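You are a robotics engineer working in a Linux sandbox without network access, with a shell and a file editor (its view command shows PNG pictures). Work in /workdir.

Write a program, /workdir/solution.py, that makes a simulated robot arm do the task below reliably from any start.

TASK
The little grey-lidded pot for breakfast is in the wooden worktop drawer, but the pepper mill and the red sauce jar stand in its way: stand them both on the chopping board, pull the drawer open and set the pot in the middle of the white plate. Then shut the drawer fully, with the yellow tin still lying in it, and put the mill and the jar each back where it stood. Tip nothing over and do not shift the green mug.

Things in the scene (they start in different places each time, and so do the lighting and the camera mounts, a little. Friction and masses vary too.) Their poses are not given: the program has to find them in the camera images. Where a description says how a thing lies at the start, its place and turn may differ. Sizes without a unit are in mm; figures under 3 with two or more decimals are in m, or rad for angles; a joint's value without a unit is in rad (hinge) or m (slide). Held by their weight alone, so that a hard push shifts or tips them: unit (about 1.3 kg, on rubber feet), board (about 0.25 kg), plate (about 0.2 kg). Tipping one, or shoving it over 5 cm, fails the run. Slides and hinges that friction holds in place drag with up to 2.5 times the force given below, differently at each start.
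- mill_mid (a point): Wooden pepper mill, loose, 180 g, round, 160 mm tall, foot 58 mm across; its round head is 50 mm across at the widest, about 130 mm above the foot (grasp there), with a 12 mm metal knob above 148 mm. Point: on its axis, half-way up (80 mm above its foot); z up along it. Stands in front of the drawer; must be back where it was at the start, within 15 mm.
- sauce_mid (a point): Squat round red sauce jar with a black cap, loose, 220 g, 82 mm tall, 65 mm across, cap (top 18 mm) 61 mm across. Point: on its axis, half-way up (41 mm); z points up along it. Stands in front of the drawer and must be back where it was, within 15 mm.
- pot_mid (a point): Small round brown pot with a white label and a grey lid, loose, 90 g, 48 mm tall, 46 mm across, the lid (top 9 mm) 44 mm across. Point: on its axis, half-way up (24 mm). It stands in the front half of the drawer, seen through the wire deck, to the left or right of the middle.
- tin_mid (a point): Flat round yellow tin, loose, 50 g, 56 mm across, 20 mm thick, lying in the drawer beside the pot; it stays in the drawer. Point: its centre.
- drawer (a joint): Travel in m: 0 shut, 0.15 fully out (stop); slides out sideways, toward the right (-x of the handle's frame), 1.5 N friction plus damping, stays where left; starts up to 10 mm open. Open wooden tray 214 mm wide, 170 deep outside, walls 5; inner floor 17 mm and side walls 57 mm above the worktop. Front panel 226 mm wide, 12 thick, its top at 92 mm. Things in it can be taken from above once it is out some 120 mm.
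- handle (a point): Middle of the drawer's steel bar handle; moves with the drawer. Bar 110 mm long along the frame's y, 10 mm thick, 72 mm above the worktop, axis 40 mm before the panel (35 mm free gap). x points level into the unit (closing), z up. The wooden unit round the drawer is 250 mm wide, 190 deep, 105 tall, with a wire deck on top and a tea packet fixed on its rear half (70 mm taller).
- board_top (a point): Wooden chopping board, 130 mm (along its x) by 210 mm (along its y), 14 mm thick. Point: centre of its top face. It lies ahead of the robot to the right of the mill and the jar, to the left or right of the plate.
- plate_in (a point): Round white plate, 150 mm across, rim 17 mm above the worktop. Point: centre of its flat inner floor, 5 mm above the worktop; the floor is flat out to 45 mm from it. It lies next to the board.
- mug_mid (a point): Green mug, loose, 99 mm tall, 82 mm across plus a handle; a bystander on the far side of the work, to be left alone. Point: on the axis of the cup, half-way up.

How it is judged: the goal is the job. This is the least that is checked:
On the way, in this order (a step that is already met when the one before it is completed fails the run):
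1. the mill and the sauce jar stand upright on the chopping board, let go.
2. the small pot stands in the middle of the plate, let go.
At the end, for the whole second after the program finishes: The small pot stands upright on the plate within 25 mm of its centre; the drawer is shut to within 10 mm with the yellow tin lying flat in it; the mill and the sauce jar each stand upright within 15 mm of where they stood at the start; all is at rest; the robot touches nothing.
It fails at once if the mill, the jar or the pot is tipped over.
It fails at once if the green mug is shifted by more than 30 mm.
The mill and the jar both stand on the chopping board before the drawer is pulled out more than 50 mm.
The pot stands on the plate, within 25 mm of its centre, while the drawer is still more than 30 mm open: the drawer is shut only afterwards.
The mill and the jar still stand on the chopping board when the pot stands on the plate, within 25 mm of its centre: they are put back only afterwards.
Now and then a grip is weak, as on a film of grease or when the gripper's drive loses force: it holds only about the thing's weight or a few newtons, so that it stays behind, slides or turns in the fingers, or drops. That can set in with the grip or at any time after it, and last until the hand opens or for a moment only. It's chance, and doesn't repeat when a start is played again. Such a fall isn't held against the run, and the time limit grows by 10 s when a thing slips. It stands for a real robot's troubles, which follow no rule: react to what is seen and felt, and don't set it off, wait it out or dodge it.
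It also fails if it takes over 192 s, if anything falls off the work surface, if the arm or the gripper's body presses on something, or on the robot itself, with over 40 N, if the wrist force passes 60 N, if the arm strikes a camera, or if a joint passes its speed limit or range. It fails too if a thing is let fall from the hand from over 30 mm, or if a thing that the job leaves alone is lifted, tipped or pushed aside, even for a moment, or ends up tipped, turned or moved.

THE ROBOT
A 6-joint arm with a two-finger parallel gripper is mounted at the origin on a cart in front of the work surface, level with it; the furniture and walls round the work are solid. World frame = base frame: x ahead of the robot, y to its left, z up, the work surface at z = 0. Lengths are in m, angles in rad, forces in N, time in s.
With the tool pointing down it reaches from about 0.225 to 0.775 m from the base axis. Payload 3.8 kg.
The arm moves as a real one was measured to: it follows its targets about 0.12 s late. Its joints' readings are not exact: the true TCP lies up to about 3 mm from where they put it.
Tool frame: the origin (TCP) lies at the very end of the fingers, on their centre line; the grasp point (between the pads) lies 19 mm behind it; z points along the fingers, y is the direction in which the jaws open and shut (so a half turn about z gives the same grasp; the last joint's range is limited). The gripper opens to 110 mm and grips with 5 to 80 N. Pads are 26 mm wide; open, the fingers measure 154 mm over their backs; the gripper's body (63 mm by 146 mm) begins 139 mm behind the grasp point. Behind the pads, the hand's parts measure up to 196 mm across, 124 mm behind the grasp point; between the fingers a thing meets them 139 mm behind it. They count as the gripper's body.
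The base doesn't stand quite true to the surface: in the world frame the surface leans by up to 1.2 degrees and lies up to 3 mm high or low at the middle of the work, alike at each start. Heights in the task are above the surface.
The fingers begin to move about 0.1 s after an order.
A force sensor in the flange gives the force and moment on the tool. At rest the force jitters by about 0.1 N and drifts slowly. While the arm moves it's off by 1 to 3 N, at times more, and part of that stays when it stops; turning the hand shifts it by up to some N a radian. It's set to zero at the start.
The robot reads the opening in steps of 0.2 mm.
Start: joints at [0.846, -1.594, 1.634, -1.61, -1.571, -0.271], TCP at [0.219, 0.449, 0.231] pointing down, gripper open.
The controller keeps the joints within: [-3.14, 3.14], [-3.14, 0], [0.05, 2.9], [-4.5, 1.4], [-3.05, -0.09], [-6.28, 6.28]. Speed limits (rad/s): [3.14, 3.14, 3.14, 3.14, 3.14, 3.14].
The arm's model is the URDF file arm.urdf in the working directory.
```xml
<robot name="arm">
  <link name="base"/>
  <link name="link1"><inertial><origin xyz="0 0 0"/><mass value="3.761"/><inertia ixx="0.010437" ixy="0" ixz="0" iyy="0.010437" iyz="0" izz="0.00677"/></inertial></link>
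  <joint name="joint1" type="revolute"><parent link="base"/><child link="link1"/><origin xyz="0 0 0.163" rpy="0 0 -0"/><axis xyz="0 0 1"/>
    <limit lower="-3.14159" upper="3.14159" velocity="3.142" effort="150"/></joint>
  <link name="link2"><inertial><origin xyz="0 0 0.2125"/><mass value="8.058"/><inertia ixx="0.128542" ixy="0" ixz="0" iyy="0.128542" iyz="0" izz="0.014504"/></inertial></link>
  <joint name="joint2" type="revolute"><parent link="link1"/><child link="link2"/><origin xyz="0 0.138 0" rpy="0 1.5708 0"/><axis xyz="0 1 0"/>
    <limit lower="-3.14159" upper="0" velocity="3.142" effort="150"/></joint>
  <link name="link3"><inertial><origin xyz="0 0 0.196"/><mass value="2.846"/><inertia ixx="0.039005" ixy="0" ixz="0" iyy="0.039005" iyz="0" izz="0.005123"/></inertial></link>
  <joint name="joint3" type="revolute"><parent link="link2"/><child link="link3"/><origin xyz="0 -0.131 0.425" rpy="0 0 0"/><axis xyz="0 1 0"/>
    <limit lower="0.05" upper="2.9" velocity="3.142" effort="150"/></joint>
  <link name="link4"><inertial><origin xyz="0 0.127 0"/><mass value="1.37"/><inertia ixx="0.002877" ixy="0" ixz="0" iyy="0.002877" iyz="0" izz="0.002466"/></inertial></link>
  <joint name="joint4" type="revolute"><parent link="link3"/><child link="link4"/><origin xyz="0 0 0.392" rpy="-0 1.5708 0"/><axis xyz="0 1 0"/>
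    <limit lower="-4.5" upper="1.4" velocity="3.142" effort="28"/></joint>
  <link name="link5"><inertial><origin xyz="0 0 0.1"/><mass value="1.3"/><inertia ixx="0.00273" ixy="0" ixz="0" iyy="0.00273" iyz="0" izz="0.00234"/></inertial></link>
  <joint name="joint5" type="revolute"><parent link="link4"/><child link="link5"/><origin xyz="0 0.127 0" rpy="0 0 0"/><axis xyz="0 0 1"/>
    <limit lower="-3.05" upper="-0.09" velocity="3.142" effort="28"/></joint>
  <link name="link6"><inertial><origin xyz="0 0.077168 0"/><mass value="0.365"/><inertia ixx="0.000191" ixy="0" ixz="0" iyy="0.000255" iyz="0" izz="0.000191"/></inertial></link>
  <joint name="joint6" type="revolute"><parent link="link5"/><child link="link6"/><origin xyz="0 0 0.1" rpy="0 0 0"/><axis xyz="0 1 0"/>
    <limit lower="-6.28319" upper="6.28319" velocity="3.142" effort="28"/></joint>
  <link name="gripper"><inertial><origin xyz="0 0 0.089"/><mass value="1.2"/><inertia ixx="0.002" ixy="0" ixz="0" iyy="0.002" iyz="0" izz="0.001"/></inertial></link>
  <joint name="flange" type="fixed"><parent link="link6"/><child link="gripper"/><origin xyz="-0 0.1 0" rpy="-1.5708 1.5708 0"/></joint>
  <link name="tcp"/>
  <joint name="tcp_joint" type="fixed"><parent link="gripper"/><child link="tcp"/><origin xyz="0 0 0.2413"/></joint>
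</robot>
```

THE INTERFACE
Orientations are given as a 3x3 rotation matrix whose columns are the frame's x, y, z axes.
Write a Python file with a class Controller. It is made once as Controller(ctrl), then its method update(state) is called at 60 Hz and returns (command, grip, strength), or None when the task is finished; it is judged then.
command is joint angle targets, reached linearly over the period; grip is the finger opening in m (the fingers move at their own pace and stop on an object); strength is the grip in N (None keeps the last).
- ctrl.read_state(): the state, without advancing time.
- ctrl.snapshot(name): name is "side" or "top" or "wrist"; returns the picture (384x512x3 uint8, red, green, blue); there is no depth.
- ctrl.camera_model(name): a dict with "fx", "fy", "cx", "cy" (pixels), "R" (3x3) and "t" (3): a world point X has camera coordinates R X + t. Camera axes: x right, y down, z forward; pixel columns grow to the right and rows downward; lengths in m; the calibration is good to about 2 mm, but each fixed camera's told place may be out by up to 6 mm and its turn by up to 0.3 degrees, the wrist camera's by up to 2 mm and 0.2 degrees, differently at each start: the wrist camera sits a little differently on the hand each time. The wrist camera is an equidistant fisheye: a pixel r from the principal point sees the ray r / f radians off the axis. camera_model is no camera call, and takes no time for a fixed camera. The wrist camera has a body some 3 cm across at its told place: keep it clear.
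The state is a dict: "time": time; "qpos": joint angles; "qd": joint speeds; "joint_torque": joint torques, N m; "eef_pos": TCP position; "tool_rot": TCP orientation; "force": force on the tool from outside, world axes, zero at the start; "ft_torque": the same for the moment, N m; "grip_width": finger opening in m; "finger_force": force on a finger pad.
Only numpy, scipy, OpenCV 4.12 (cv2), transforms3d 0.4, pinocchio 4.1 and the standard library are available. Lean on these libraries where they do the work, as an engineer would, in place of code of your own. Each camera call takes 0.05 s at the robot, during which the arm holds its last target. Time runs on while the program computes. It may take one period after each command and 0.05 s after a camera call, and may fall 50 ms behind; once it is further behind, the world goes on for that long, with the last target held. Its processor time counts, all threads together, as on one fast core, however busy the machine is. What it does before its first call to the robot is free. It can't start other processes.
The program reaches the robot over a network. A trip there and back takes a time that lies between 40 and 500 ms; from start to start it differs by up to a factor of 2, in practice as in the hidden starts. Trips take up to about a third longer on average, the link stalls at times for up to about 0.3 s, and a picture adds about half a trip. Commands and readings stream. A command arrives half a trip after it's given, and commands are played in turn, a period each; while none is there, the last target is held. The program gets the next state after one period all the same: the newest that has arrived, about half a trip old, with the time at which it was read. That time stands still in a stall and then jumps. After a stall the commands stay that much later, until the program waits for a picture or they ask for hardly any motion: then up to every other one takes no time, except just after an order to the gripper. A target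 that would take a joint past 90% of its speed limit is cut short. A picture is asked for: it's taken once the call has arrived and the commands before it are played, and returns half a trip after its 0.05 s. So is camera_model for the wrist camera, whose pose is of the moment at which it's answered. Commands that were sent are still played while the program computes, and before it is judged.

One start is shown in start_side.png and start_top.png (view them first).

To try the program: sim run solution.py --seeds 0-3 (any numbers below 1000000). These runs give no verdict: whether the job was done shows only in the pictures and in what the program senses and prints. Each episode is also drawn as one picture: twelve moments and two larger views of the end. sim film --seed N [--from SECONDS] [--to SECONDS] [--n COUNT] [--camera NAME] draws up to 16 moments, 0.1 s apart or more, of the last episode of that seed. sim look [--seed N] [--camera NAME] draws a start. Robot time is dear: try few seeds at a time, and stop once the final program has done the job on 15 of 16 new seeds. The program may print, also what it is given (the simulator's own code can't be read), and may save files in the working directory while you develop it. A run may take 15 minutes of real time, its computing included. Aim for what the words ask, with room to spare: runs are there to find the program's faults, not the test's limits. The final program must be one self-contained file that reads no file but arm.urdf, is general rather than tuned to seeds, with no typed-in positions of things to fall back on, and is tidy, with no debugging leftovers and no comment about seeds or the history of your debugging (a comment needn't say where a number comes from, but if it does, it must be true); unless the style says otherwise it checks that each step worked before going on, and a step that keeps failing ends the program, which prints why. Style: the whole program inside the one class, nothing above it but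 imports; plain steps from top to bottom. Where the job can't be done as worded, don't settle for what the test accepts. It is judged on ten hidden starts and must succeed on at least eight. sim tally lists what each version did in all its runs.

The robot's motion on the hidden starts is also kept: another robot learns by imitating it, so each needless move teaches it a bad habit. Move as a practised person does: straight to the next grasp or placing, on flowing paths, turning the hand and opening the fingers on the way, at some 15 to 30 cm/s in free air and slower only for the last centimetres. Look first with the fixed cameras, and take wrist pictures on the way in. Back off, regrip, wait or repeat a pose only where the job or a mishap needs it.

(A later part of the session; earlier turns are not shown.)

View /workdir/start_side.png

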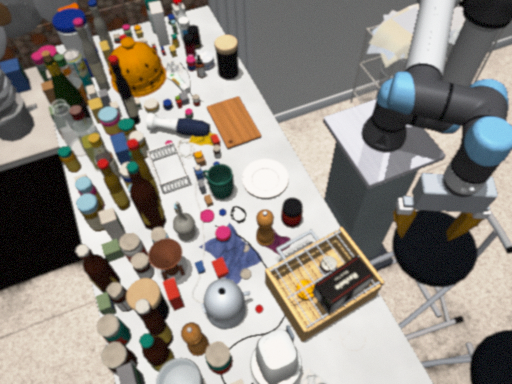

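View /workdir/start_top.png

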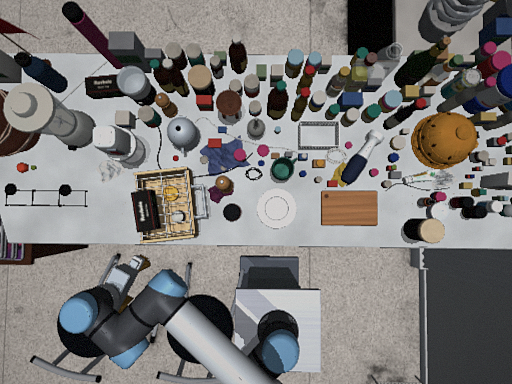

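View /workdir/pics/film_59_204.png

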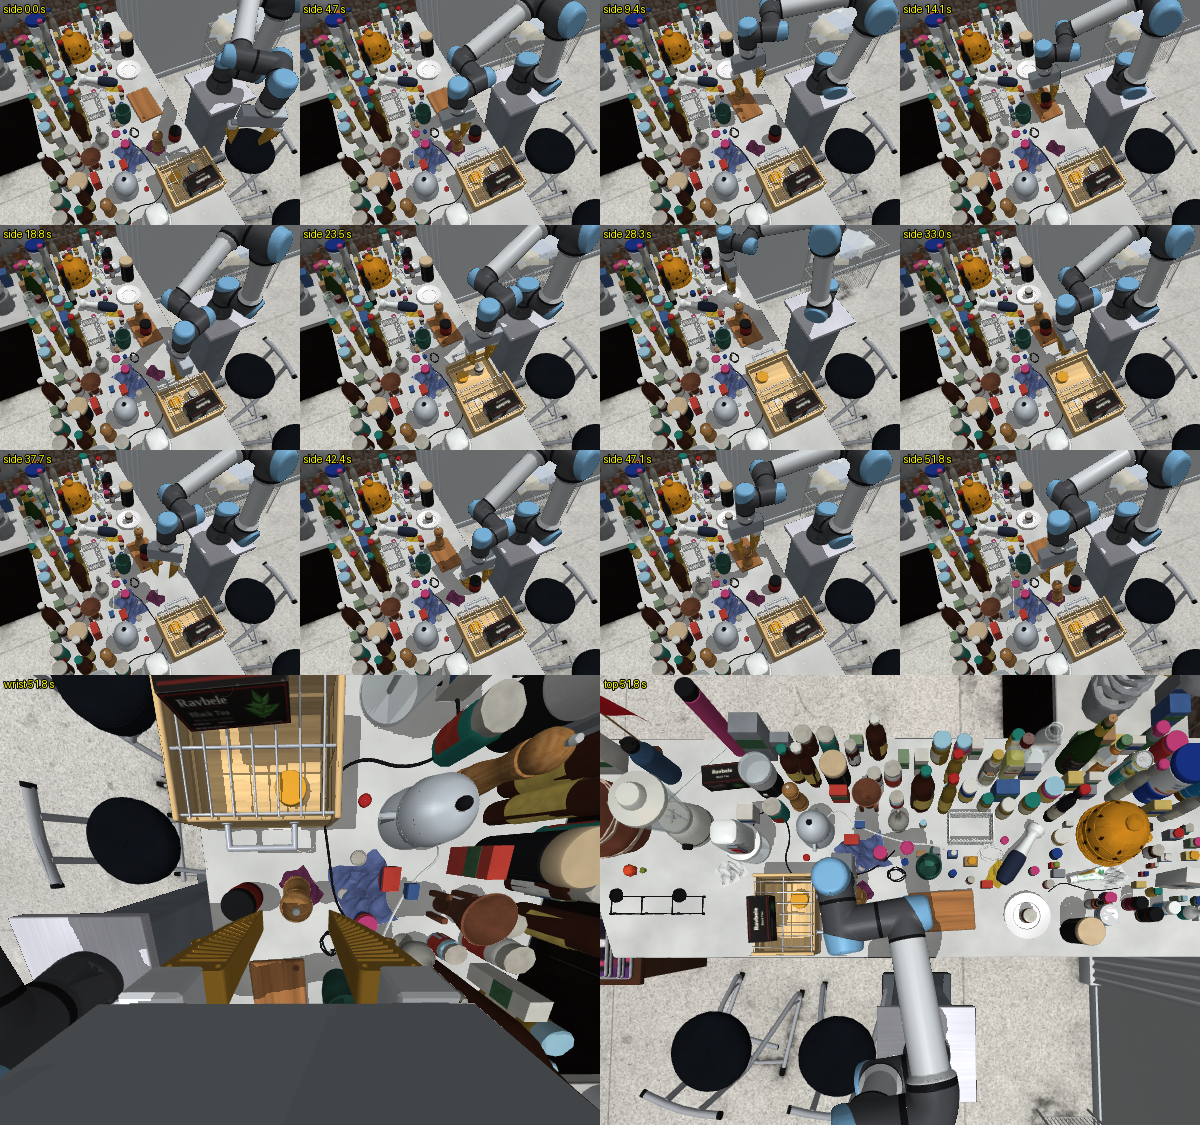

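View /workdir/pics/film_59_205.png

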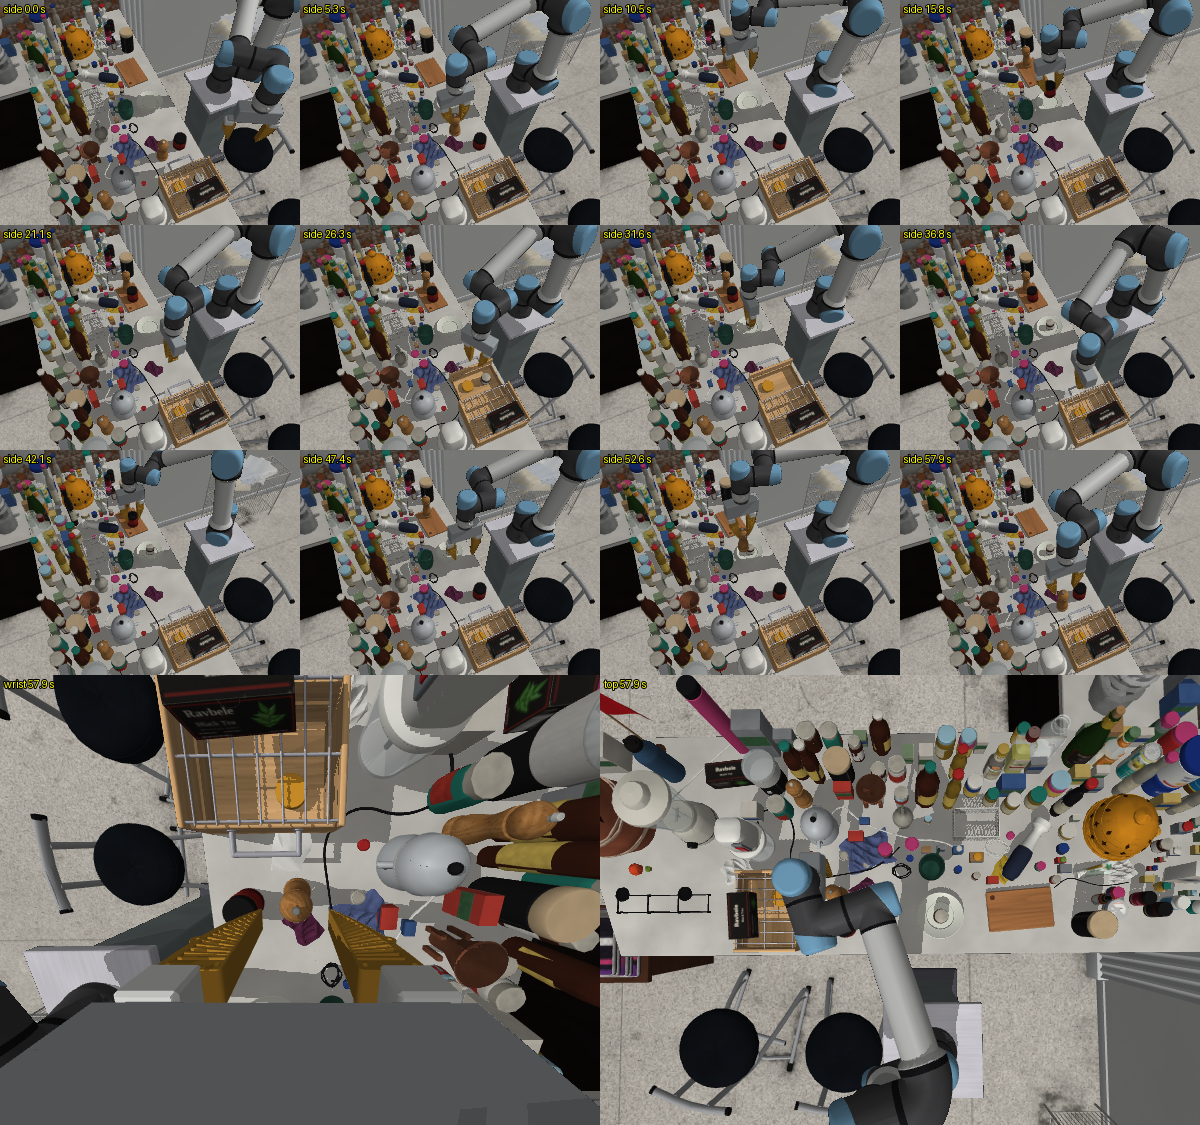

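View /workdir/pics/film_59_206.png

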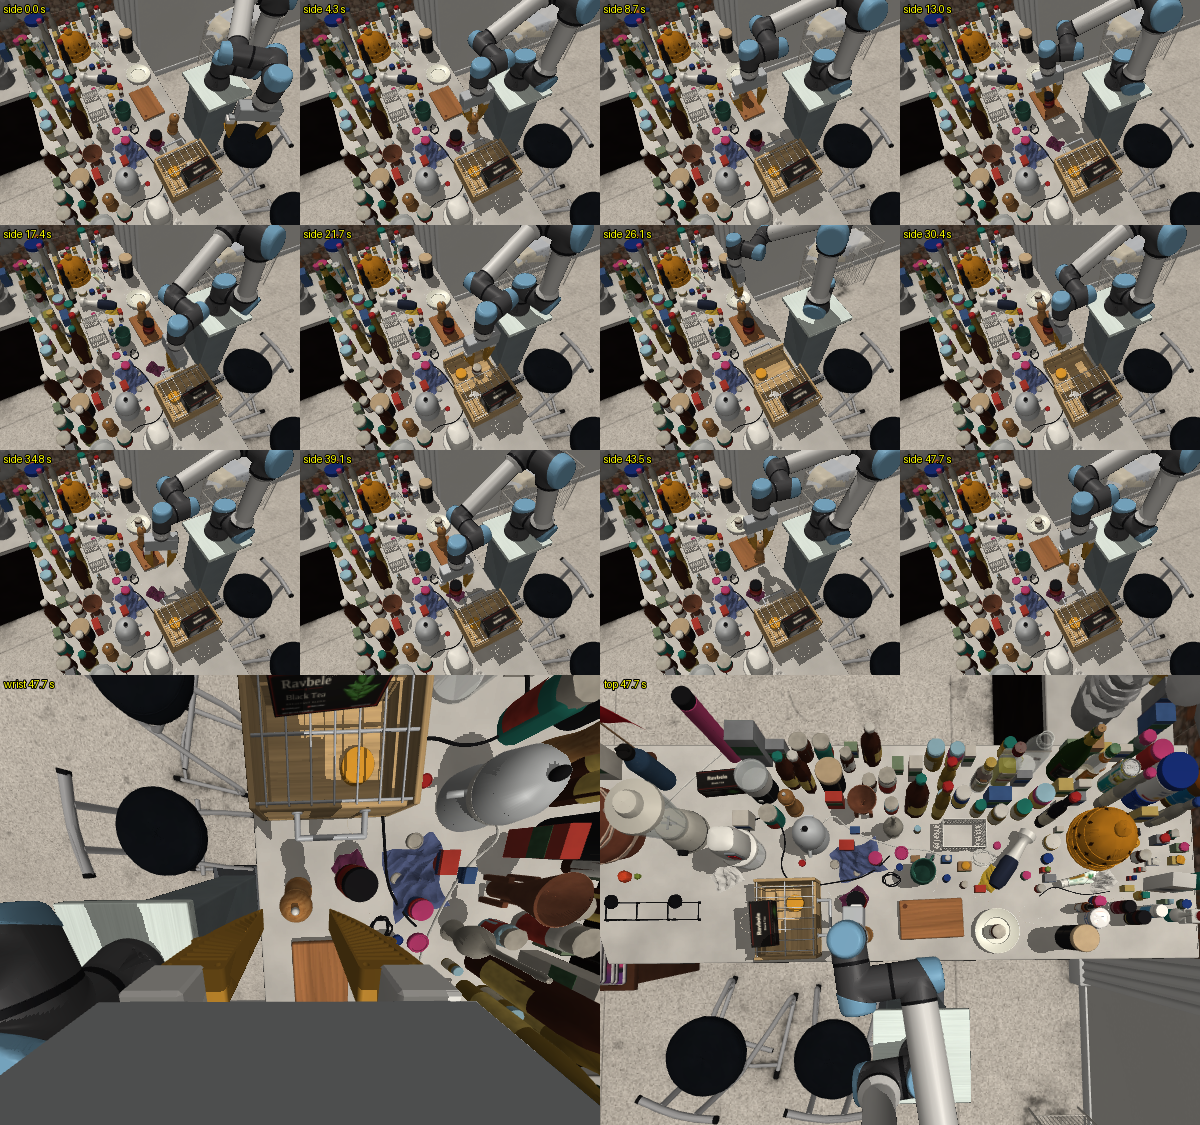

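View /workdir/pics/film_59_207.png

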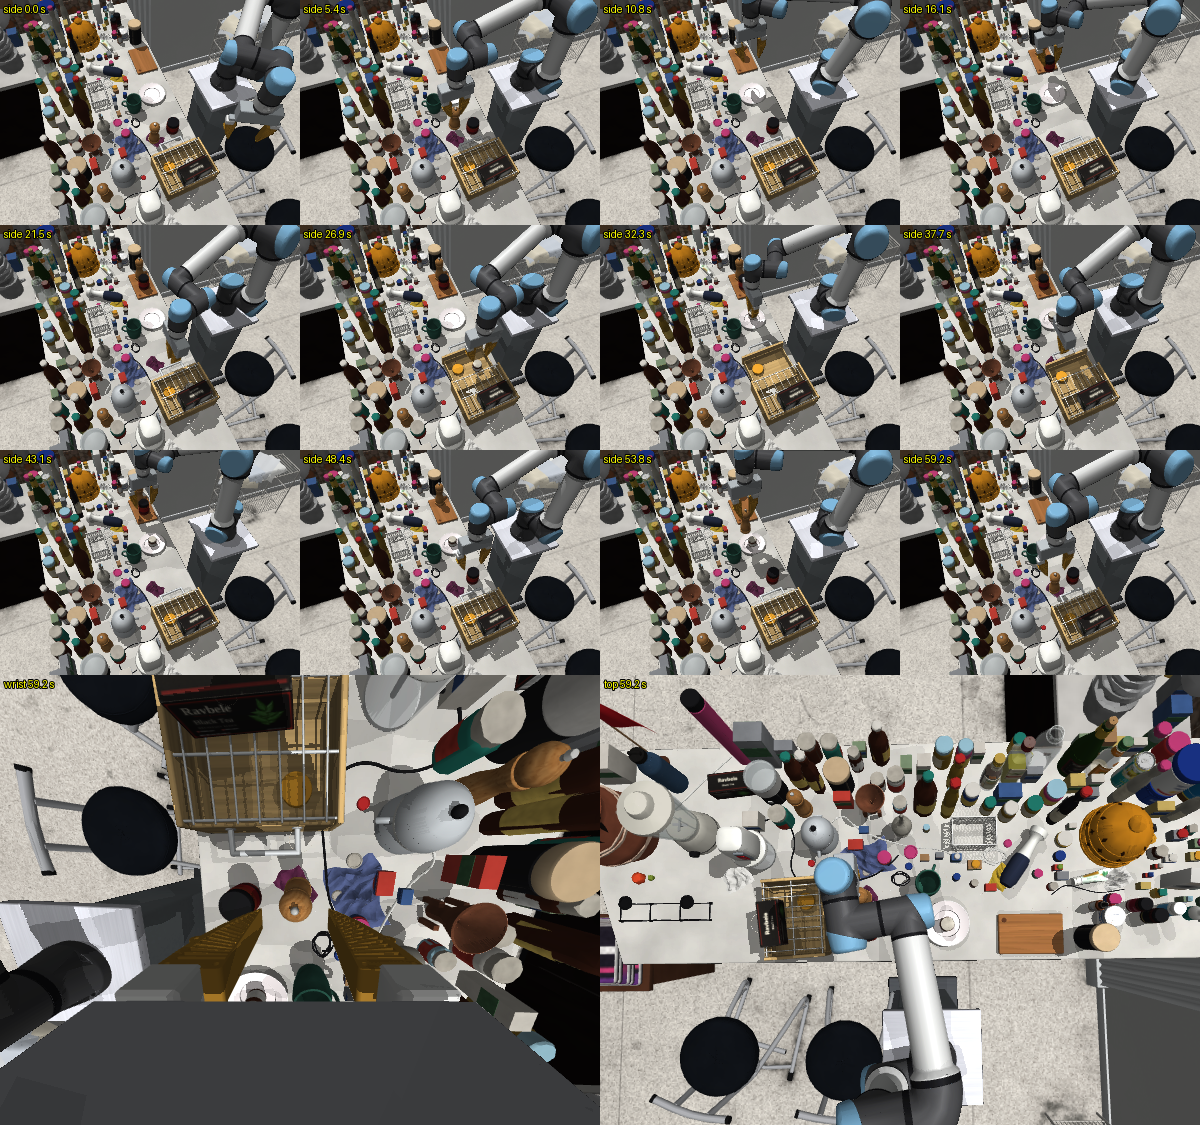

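```bash
cd /workdir; sim film --seed 207 --from 28.5 --to 35 --n 16 --camera wrist; sim run solution.py --seeds 208-211
```

```text
picture: /workdir/pics/part_5_207.png
seed 208: ran (59.47 s, 0.54 s of it while the program computed)
  peaks (forces smoothed over 0.04 s; joint_speed as a share of its limit): {'wrist_N': 8.41, 'joint_speed': 0.58}
  printed:
    Done.
seed 209: ran (55.98 s, 0.53 s of it while the program computed)
  peaks (forces smoothed over 0.04 s; joint_speed as a share of its limit): {'wrist_N': 10.6, 'joint_speed': 0.59}
  printed:
    Done.
seed 210: ran (51.27 s, 0.2 s of it while the program computed)
  peaks (forces smoothed over 0.04 s; joint_speed as a share of its limit): {'wrist_N': 7.78, 'joint_speed': 0.59}
  printed:
    Done.
seed 211: ran (54.24 s, 0.6 s of it while the program computed)
  peaks (forces smoothed over 0.04 s; joint_speed as a share of its limit): {'wrist_N': 11.18, 'joint_speed': 0.59}
  printed:
    Done.
seed 208 drawn, picture: /workdir/pics/film_63_208.png
seed 209 drawn, picture: /workdir/pics/film_63_209.png
seed 210 drawn, picture: /workdir/pics/film_63_210.png
seed 211 drawn, picture: /workdir/pics/film_63_211.png
4 run
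```

View /workdir/pics/part_5_207.png

View /workdir/pics/film_63_208.png

View /workdir/pics/film_63_209.png

View /workdir/pics/film_63_210.png

View /workdir/pics/film_63_211.png

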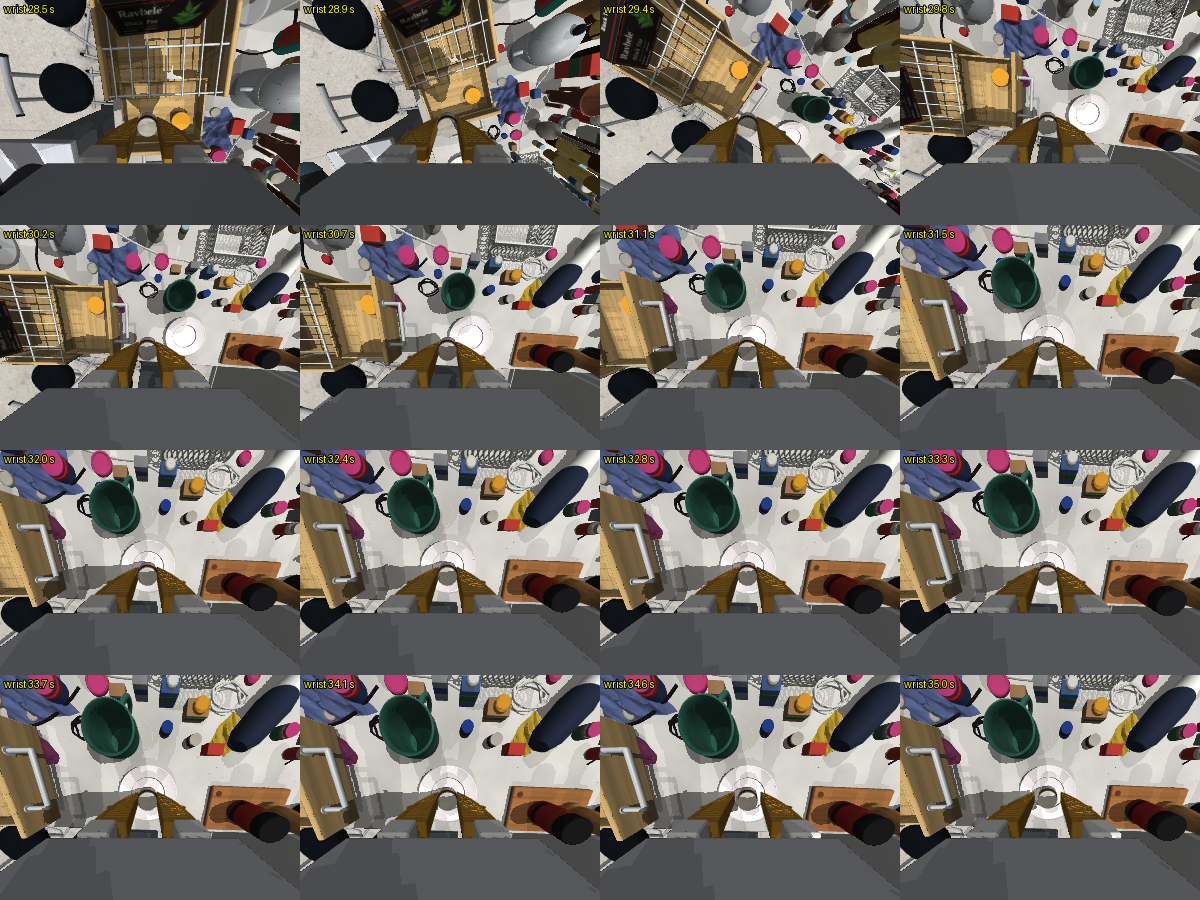

